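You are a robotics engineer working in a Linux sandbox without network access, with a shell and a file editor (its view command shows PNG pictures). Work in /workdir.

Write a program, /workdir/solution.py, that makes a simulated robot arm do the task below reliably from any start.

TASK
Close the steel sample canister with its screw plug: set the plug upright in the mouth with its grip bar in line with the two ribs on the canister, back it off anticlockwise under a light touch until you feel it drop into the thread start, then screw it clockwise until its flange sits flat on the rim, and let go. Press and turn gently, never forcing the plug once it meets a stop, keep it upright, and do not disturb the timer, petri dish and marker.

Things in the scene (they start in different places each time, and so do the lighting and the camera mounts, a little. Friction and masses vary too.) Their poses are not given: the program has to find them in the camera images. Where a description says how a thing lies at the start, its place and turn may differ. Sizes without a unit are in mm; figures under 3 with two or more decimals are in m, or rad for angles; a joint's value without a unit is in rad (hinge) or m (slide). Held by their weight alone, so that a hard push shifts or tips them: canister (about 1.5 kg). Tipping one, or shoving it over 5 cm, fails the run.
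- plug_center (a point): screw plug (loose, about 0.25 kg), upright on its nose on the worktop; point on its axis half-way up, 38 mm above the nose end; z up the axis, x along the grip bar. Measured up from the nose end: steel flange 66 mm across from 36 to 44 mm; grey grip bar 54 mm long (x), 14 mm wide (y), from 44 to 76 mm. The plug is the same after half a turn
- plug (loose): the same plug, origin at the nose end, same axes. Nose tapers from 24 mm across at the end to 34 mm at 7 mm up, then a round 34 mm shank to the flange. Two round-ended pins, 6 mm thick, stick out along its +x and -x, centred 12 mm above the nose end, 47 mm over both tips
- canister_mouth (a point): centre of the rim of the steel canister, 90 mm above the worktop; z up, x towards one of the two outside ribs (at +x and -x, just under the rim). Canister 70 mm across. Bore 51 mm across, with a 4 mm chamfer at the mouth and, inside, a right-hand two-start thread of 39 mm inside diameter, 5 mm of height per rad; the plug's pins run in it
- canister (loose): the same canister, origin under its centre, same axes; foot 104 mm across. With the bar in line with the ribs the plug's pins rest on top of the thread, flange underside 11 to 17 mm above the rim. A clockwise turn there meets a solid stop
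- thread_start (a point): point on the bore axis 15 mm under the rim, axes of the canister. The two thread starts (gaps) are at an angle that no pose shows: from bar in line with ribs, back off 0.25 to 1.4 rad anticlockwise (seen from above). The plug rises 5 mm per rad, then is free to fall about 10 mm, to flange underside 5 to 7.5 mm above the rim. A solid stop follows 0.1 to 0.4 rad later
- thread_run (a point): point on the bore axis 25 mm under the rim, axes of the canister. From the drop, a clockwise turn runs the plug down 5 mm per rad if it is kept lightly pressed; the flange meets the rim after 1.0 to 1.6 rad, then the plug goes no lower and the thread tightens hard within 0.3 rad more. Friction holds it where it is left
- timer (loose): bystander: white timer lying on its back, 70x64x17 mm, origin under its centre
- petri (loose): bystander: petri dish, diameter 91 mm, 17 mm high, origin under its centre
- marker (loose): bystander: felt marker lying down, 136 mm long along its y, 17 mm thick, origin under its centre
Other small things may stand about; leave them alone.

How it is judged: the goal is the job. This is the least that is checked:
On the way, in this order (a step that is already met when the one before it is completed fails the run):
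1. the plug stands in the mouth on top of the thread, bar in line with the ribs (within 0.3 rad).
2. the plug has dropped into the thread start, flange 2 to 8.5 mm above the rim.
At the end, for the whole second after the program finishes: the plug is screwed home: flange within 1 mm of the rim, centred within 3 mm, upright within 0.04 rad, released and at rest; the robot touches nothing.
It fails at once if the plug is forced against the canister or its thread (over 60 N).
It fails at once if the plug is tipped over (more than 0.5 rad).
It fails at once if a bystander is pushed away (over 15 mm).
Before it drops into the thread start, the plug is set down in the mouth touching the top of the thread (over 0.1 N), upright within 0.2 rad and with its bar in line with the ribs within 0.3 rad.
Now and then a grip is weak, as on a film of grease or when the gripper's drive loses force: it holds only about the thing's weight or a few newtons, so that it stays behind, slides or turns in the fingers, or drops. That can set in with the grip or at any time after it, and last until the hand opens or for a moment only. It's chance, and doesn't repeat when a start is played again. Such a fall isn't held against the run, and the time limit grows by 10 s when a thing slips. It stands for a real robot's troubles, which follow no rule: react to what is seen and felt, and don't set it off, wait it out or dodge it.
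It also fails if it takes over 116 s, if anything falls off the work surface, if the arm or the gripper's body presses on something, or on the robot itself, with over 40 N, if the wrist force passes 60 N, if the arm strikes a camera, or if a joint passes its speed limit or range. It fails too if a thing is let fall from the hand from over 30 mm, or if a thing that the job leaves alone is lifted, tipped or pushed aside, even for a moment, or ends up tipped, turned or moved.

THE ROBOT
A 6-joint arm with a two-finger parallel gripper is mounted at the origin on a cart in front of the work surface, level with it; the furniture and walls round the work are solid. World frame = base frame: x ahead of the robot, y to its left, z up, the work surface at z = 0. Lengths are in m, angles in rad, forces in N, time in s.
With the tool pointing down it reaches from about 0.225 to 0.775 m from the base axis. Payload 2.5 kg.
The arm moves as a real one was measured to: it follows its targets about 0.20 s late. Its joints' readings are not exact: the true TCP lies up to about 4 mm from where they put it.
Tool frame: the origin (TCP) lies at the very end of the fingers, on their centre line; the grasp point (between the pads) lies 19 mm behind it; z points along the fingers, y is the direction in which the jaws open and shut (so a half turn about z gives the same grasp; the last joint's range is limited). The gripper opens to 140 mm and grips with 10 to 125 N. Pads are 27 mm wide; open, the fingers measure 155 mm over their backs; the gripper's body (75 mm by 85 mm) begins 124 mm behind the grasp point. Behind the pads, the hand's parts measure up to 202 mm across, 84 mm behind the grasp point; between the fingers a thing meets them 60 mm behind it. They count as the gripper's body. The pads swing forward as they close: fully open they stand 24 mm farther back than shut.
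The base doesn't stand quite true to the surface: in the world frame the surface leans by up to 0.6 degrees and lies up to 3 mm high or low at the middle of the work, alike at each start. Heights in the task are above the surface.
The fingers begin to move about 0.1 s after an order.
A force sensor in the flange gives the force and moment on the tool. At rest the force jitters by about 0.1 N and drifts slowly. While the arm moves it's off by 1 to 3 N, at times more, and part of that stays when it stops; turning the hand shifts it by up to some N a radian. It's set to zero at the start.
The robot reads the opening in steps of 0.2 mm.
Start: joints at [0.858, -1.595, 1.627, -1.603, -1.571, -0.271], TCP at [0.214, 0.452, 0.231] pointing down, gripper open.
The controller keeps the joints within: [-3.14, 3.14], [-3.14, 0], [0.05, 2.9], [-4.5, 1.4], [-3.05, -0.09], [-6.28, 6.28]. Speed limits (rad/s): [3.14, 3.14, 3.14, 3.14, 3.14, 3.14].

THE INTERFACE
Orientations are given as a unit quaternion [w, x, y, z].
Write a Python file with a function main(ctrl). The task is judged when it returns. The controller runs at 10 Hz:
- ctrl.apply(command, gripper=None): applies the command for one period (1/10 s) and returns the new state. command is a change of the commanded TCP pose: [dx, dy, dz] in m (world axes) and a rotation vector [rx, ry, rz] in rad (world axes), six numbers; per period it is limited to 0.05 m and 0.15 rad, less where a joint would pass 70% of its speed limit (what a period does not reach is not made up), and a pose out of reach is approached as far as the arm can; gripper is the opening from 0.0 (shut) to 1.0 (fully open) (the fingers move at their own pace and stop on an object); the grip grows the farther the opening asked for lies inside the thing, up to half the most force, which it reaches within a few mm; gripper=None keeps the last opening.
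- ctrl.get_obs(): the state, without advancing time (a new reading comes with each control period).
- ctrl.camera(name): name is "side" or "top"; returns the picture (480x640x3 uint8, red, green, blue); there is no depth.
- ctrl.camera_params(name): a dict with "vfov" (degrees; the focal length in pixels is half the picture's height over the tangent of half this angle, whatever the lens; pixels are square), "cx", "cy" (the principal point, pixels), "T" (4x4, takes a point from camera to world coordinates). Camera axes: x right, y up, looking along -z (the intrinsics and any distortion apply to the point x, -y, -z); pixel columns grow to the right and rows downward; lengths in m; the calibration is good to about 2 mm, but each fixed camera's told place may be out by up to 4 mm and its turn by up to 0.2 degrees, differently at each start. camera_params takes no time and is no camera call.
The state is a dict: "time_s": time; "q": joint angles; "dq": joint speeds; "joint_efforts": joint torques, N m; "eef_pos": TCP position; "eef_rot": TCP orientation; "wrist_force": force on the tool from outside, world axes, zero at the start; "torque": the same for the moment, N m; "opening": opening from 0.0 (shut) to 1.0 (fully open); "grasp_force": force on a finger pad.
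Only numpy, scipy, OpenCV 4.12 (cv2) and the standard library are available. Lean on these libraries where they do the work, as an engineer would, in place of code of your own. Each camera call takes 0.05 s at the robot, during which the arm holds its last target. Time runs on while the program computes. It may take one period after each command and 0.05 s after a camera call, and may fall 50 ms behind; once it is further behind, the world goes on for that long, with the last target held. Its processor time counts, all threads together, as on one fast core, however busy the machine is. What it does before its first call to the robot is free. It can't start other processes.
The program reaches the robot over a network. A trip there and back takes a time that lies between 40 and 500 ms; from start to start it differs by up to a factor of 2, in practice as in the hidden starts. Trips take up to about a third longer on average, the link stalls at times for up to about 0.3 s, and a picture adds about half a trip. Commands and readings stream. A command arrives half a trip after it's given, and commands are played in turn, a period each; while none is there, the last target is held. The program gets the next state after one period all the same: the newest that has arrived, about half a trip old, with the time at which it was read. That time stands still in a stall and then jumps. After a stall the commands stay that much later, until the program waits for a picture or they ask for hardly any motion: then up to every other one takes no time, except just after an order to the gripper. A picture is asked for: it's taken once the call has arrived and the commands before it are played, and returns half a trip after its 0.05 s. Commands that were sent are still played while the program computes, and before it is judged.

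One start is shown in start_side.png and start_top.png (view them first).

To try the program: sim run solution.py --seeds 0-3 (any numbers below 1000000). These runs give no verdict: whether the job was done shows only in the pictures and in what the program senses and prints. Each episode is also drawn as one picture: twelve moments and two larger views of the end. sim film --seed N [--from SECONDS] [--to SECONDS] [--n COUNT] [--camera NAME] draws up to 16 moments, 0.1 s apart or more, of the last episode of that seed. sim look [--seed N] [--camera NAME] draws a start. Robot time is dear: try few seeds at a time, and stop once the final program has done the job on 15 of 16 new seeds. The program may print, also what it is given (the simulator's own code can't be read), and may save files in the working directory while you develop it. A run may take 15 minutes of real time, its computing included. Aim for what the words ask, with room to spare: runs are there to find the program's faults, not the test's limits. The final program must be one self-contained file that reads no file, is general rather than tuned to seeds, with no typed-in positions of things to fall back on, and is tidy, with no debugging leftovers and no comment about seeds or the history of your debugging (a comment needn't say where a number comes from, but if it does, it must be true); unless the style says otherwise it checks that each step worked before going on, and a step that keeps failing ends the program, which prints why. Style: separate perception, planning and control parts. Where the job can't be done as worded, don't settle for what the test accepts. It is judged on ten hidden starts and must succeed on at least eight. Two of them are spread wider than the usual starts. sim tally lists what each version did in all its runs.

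View /workdir/start_side.png

View /workdir/start_top.png

```bash
cd /workdir; ls -la; sim --help; sim run --help; sim look --help; sim film --help; python3 -c "import matplotlib; print(matplotlib.__version__)"; nproc; python3 --version
```

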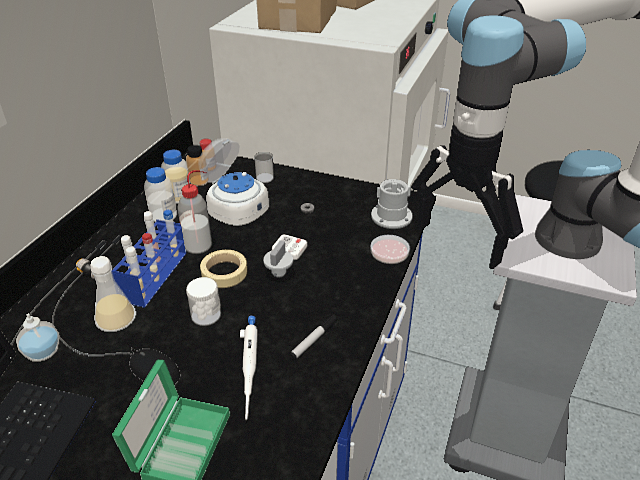

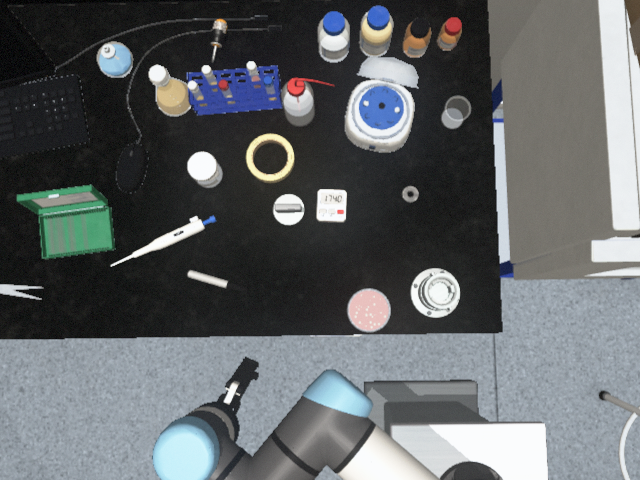

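```text
total 996
drwxr-xr-x  3 agent agent   4096 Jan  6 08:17 .
drwxr-xr-x 23 root  root    4096 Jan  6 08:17 ..
drwxr-xr-x  2 agent agent   4096 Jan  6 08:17 pics
-rw-r--r--  1 agent agent 492263 Jan  1  1970 start_side.png
-rw-r--r--  1 agent agent 509779 Jan  1  1970 start_top.png
usage: sim [-h] {run,look,film,tally} ...

positional arguments:
  {run,look,film,tally}

options:
  -h, --help            show this help message and exit
usage: sim run [-h] [--seeds SEEDS] [--film] program

positional arguments:
  program

options:
  -h, --help     show this help message and exit
  --seeds SEEDS
  --film
usage: sim look [-h] [--seed SEED] [--camera CAMERA]

options:
  -h, --help       show this help message and exit
  --seed SEED
  --camera CAMERA
usage: sim film [-h] [--seed SEED] [--from START] [--to STOP] [--n N]
                [--camera CAMERA]

options:
  -h, --help       show this help message and exit
  --seed SEED
  --from START
  --to STOP
  --n N
  --camera CAMERA
4
Python 3.13.15
Traceback (most recent call last):
  File "<string>", line 1, in <module>
    import matplotlib; print(matplotlib.__version__)
    ^^^^^^^^^^^^^^^^^
ModuleNotFoundError: No module named 'matplotlib'
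```

```bash
cd /workdir; mkdir -p data; cat > grab.py <<'E'
import numpy as np, pickle, time, os
def main(ctrl):
    d={}
    d['obs']=ctrl.get_obs()
    for n in ('top','side'):
        d[n+'_p']=ctrl.camera_params(n)
        d[n]=[ctrl.camera(n) for _ in range(2)]
    d['obs2']=ctrl.get_obs()
    print(d['top_p'],d['side_p'],d['obs'],d['obs2']['time_s'])
    k=int(d['top'][0].astype(np.int64).sum())
    pickle.dump(d,open('data/g_%d_%d.pkl'%(time.time()*1000,k),'wb'))
E
time sim run grab.py --seeds 0-1; time sim look --seed 2; ls pics data
```

```text
seed 0: ran (3.05 s)
  peaks (forces smoothed over 0.04 s; joint_speed as a share of its limit): {'wrist_N': 0.02, 'joint_speed': 0.0}
  printed:
    {'vfov': 40.42436127232798, 'cx': 323.2659284402768, 'cy': 244.9721054710159, 'T': array([[ 0.00405103,  0.99067797, -0.13616444,  0.35601932],
           [-0.99996564,  0.00499797,  0.00661324,  0.31535454],
           [ 0.00723214,  0.13613298,  0.99066418,  1.38526167],
           [ 0.        ,  0.        ,  0.        ,  1.        ]])} {'vfov': 43.56029249352964, 'cx': 314.57396416744416, 'cy': 230.7804977614428, 'T': array([[-0.93408692,  0.20073809, -0.2952725 ,  0.12333446],
           [-0.35680777, -0.55499802,  0.75144223,  1.27732132],
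           [-0.01303257,  0.80726787,  0.5900413 ,  0.86969842],
           [ 0.        ,  0.        ,  0.        ,  1.        ]])} {'time_s': 0.0, 'q': array([ 0.857676, -1.594512,  1.627248, -1.603488, -1.5708  , -0.271368]), 'dq': array([ 0.00051784, -0.00028547, -0.00046569, -0.0004255 ,  0.00010032,
           -0.0002459 ]), 'joint_efforts': array([ 8.21030397e-02, -2.26728397e+01, -2.37019428e+01, -2.63476870e+00,
            1.68956737e-03,  1.67984526e-03]), 'eef_pos': array([0.21377789, 0.45198032, 0.23117984]), 'eef_rot': array([ 8.16287362e-06,  8.44844432e-01,  5.35012041e-01, -2.06871165e-05]), 'wrist_force': array([0., 0., 0.]), 'torque': array([-4.91877605e-05, -6.92087504e-04,  4.18650929e-04]), 'grasp_force': 0.0, 'opening': 1.0006857142857142} 1.6167
seed 1: ran (4.04 s)
  peaks (forces smoothed over 0.04 s; joint_speed as a share of its limit): {'wrist_N': 0.02, 'joint_speed': 0.0}
  printed:
    {'vfov': 40.42436127232798, 'cx': 323.2659284402768, 'cy': 244.9721054710159, 'T': array([[-0.01930151,  0.99356986, -0.11156333,  0.35827585],
           [-0.99975487, -0.01796926,  0.01293486,  0.30389447],
           [ 0.01084698,  0.11178565,  0.99367314,  1.38242919],
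           [ 0.        ,  0.        ,  0.        ,  1.        ]])} {'vfov': 43.56029249352964, 'cx': 314.57396416744416, 'cy': 230.7804977614428, 'T': array([[-0.94022337,  0.20039902, -0.27535476,  0.14080687],
           [-0.3404793 , -0.57056246,  0.7473502 ,  1.28263709],
           [-0.00733884,  0.79642872,  0.60468788,  0.89267524],
           [ 0.        ,  0.        ,  0.        ,  1.        ]])} {'time_s': 0.0, 'q': array([ 0.8577  , -1.594488,  1.6272  , -1.603524, -1.570788, -0.271284]), 'dq': array([ 7.74818038e-05,  2.49563233e-05, -3.71768109e-04, -1.86971880e-04,
            1.32570737e-03,  3.09735486e-04]), 'joint_efforts': array([ 8.29908776e-02, -2.26782085e+01, -2.36999164e+01, -2.63416068e+00,
            6.21379185e-03,  3.85480536e-03]), 'eef_pos': array([0.21378429, 0.4520117 , 0.23119548]), 'eef_rot': array([-6.25068280e-06,  8.44860483e-01,  5.34986696e-01,  6.29882389e-06]), 'wrist_force': array([0., 0., 0.]), 'torque': array([0.00802169, 0.00534748, 0.00302266]), 'grasp_force': 0.0, 'opening': 1.0006857142857142} 2.5333
2 run
picture: /workdir/pics/look_1.png
data:
g_1799223556344_90926490.pkl
g_1799223556912_88340294.pkl

pics:
look_1.png

real	0m6.605s
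user	0m0.015s
sys	0m0.011s

real	0m1.886s
user	0m0.021s
sys	0m0.008s
```

```bash
cd /workdir; sed -i '/print/d' grab.py; sim run grab.py --seeds 2-15 | grep -c ran; cat > cv.py <<'E'
import pickle,glob,cv2,numpy as np
fs=sorted(glob.glob('data/g_*.pkl'))
D=[pickle.load(open(f,'rb')) for f in fs]
for n in ('top','side'):
  for k in range(0,len(D),8):
    ims=[d[n][0][:,:,::-1] for d in D[k:k+8]]
    cv2.imwrite(f'pics/m_{n}{k}.png',np.vstack([np.hstack(ims[i:i+2]) for i in range(0,8,2)]))
print(np.std(D[0]['top'][0].astype(float)-D[0]['top'][1]))
E
python3 cv.py; sim tally
```

View /workdir/pics/m_top0.png

View /workdir/pics/m_side0.png

```text
14
3.6397173401200438
version 1, grab.py: 2 runs, on seeds 0-1; peak wrist force 0 N, highest fall 0 mm, largest shift of a thing to be left alone 0 mm
version 2, grab.py: 14 runs, on seeds 2-15; peak wrist force 0 N, highest fall 0 mm, largest shift of a thing to be left alone 0 mm
The program as it stands hasn't run.
```

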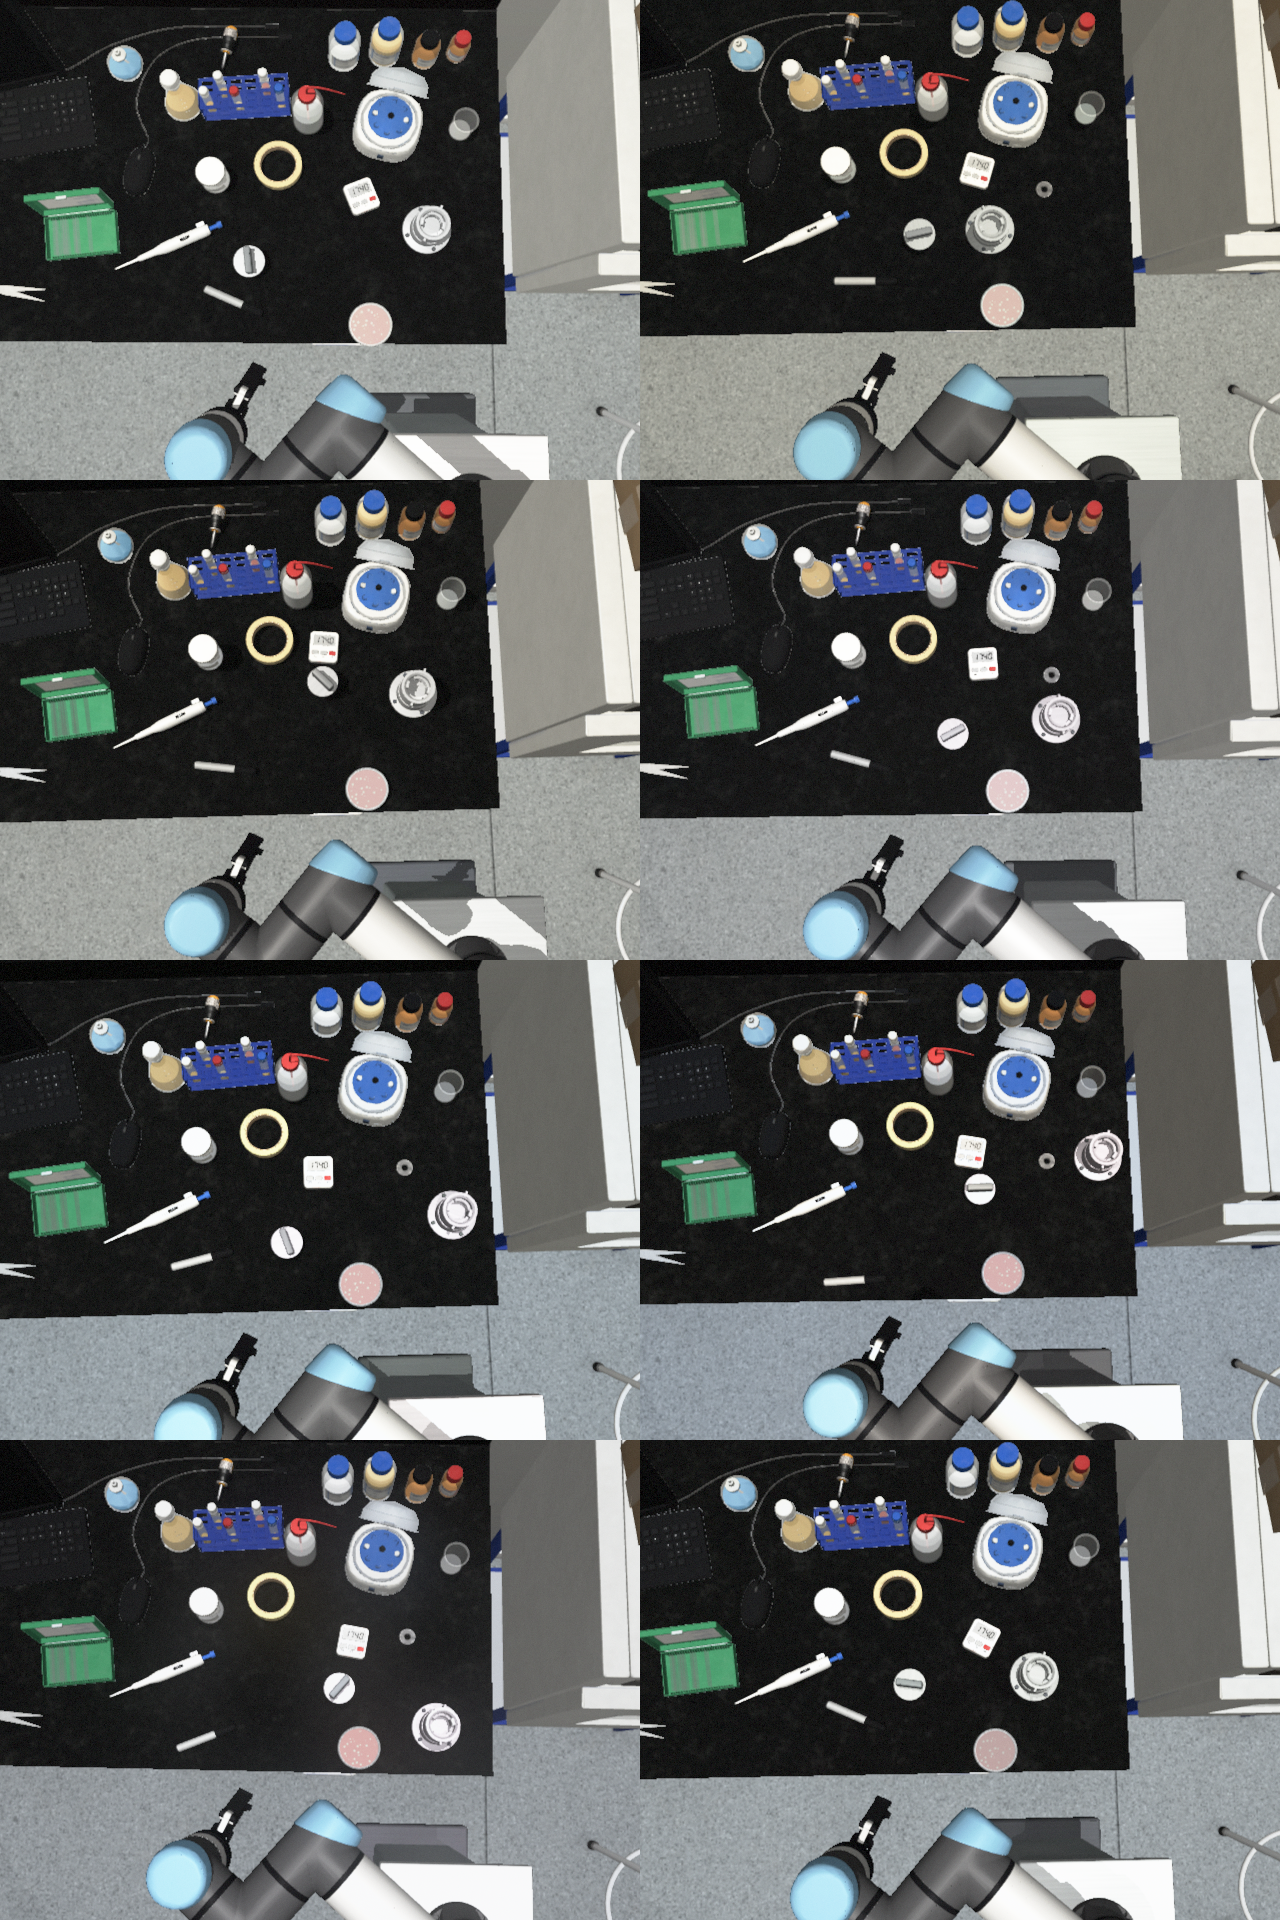

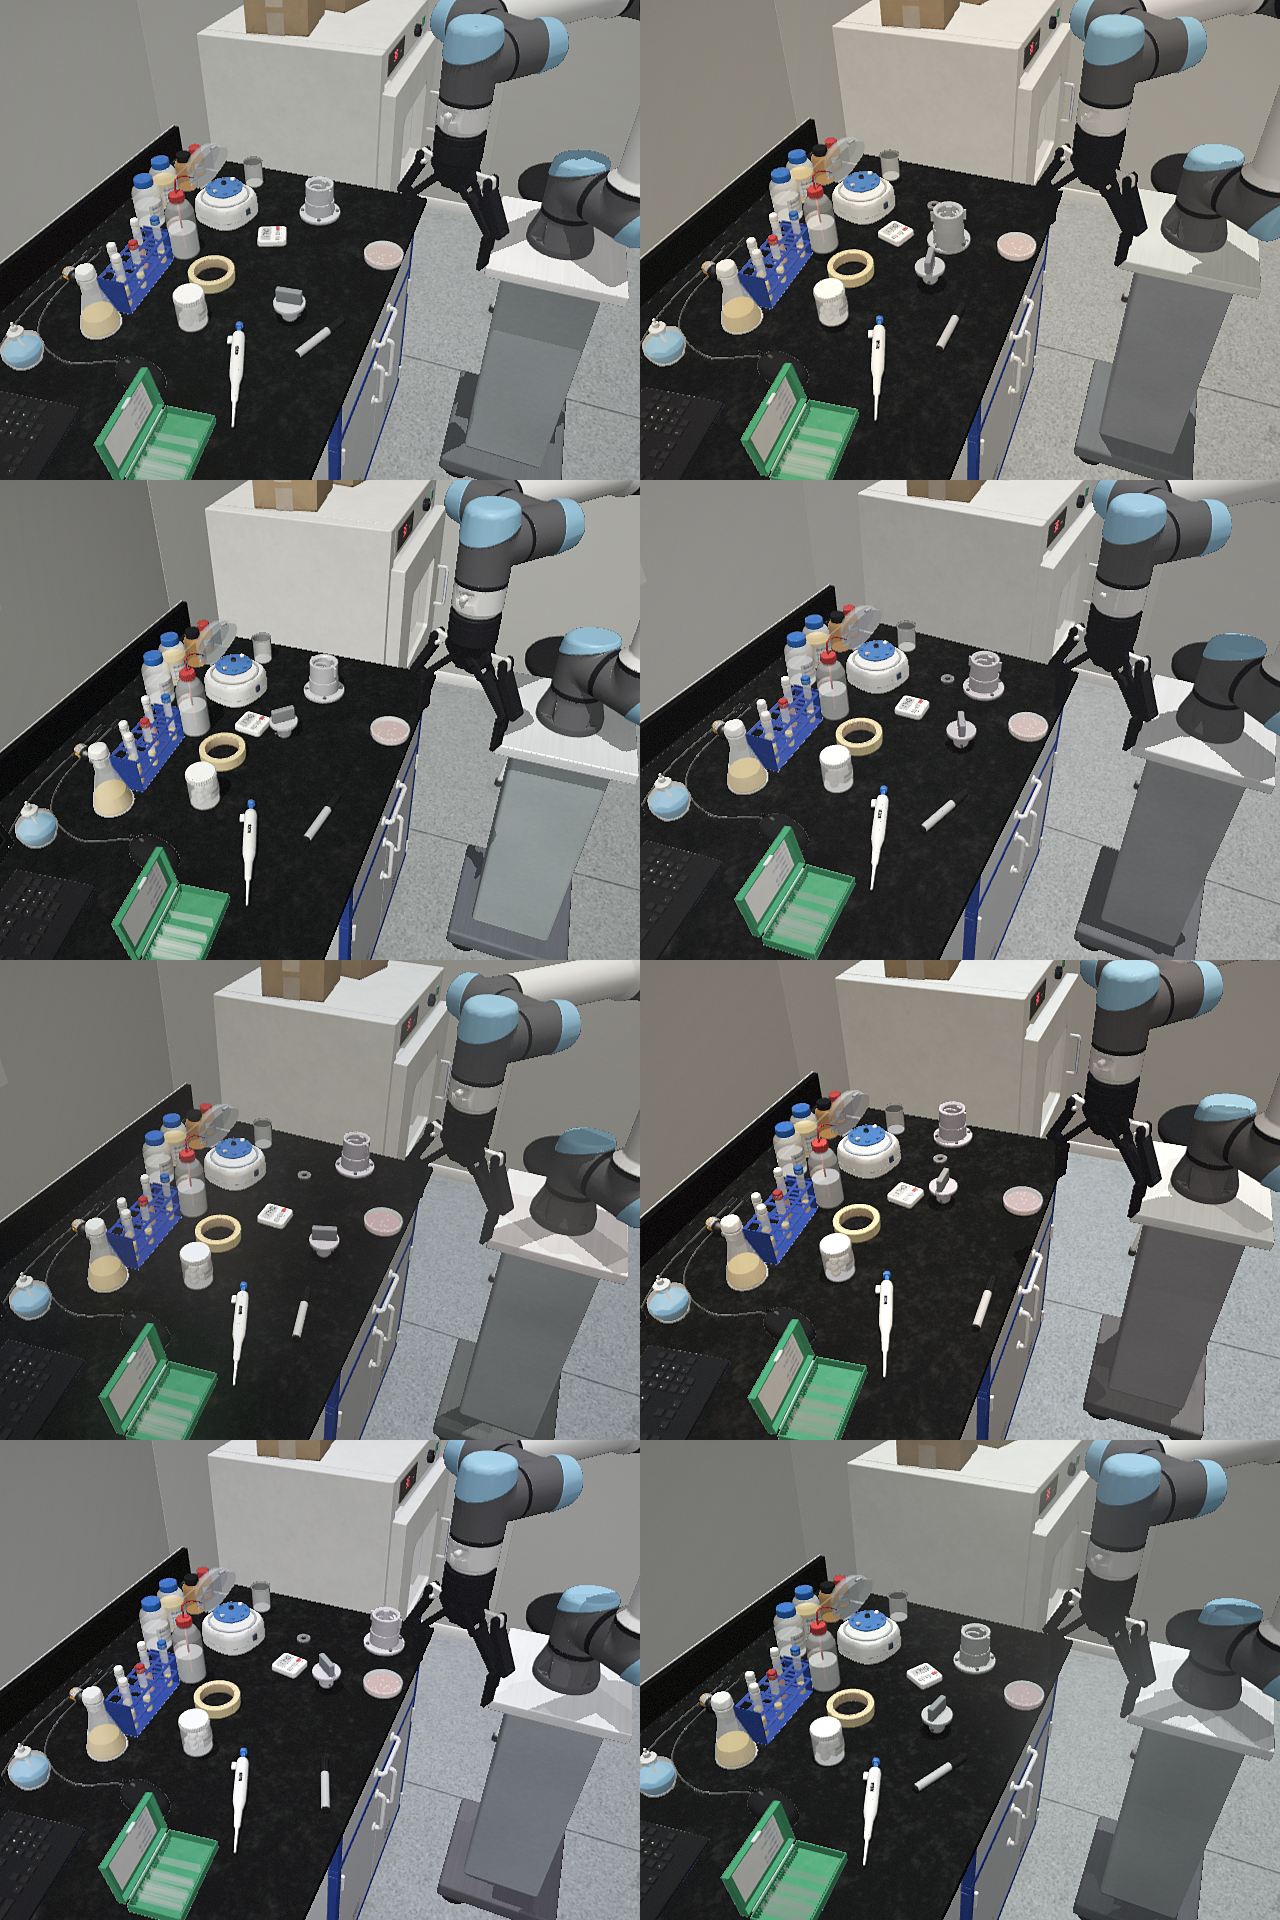

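```bash
cd /workdir; cat > lib.py <<'E'
import pickle,glob,cv2,numpy as np
D=[pickle.load(open(f,'rb')) for f in sorted(glob.glob('data/g_*.pkl'))]
def proj(p,P):
    T=p['T'];f=240/np.tan(np.radians(p['vfov'])/2)
    c=(np.asarray(P)-T[:3,3])@T[:3,:3]
    return np.stack([p['cx']+f*c[...,0]/-c[...,2],p['cy']-f*c[...,1]/-c[...,2]],-1)
def ortho(img,p,z,x0,x1,y0,y1,s):
    X,Y=np.meshgrid(np.arange(x0,x1,s),np.arange(y0,y1,s),indexing='ij')
    uv=proj(p,np.stack([X,Y,0*X+z],-1)).astype(np.float32)
    return cv2.remap(img,uv[...,0],uv[...,1],cv2.INTER_LINEAR),X,Y
def rough(d):
    out=[]
    im=d['top'][0].min(2).astype(np.float32)
    for z,r in ((.044,.033),(.008,.052)):
        o,X,Y=ortho(im,d['top_p'],z,.22,.72,-.12,.6,.002)
        a=np.arange(-35,36)*.002;R=np.hypot(*np.meshgrid(a,a))
        k1=(R<r-.002)*1.;k2=((R>r+.002)&(R<r+.008))*1.
        m=(o>70).astype(np.float32)
        col,_,_=ortho(d['top'][0],d['top_p'],z,.22,.72,-.12,.6,.002)
        m*= (col.max(2).astype(int)-col.min(2))<30
        sc=cv2.filter2D(m,-1,k1/k1.sum()-k2/k2.sum())
        i=np.unravel_index(sc.argmax(),sc.shape); out.append((X[i],Y[i],sc[i]))
    return out
E
cat > cv2_.py <<'E'
from lib import *
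rows=[];rows2=[]
for d in D:
    pl,ca=rough(d);print(np.round(pl,3),np.round(ca,3))
    r=[]
    for n in('top','side'):
        u,v=proj(d[n+'_p'],[ca[0],ca[1],.05]).round().astype(int)
        r.append(cv2.resize(d[n][0][v-32:v+32,u-32:u+32,::-1],None,fx=6,fy=6,interpolation=cv2.INTER_NEAREST))
    rows.append(np.hstack(r))
    r=[]
    for n in('top','side'):
        u,v=proj(d[n+'_p'],[pl[0],pl[1],.04]).round().astype(int)
        r.append(cv2.resize(d[n][0][v-24:v+24,u-24:u+24,::-1],None,fx=5,fy=5,interpolation=cv2.INTER_NEAREST))
    rows2.append(np.hstack(r))
for k in (0,8): cv2.imwrite(f'pics/c{k}.png',np.vstack([np.hstack(rows[i:i+2]) for i in range(k,k+8,2)]))
cv2.imwrite(f'pics/p.png',np.vstack([np.hstack(rows2[i:i+4]) for i in range(0,16,4)]))
E
python3 cv2_.py
```

View /workdir/pics/c0.png

View /workdir/pics/c8.png

View /workdir/pics/p.png

```text
[0.506 0.46  1.   ] [0.582 0.086 0.875]
[0.532 0.378 1.   ] [0.546 0.23  0.998]
[0.618 0.294 0.976] [0.592 0.096 0.906]
[0.504 0.318 1.   ] [0.538 0.096 0.975]
[0.472 0.362 1.   ] [0.524 0.01  0.865]
[0.566 0.256 0.995] [ 0.638 -0.006  0.715]
[0.514 0.252 1.   ] [0.438 0.04  0.938]
[0.52  0.382 1.   ] [0.538 0.118 0.972]
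[0.402 0.298 1.   ] [0.53  0.116 0.969]
[0.638 0.27  0.961] [0.588 0.048 0.812]
[0.412 0.298 1.   ] [0.526 0.088 0.957]
[0.55  0.224 0.995] [0.596 0.064 0.84 ]
[0.656 0.23  0.991] [0.67  0.022 0.71 ]
[0.568 0.386 0.999] [0.472 0.058 0.956]
[0.38  0.278 1.   ] [0.614 0.178 0.898]
[0.522 0.322 0.999] [0.58  0.01  0.831]
```

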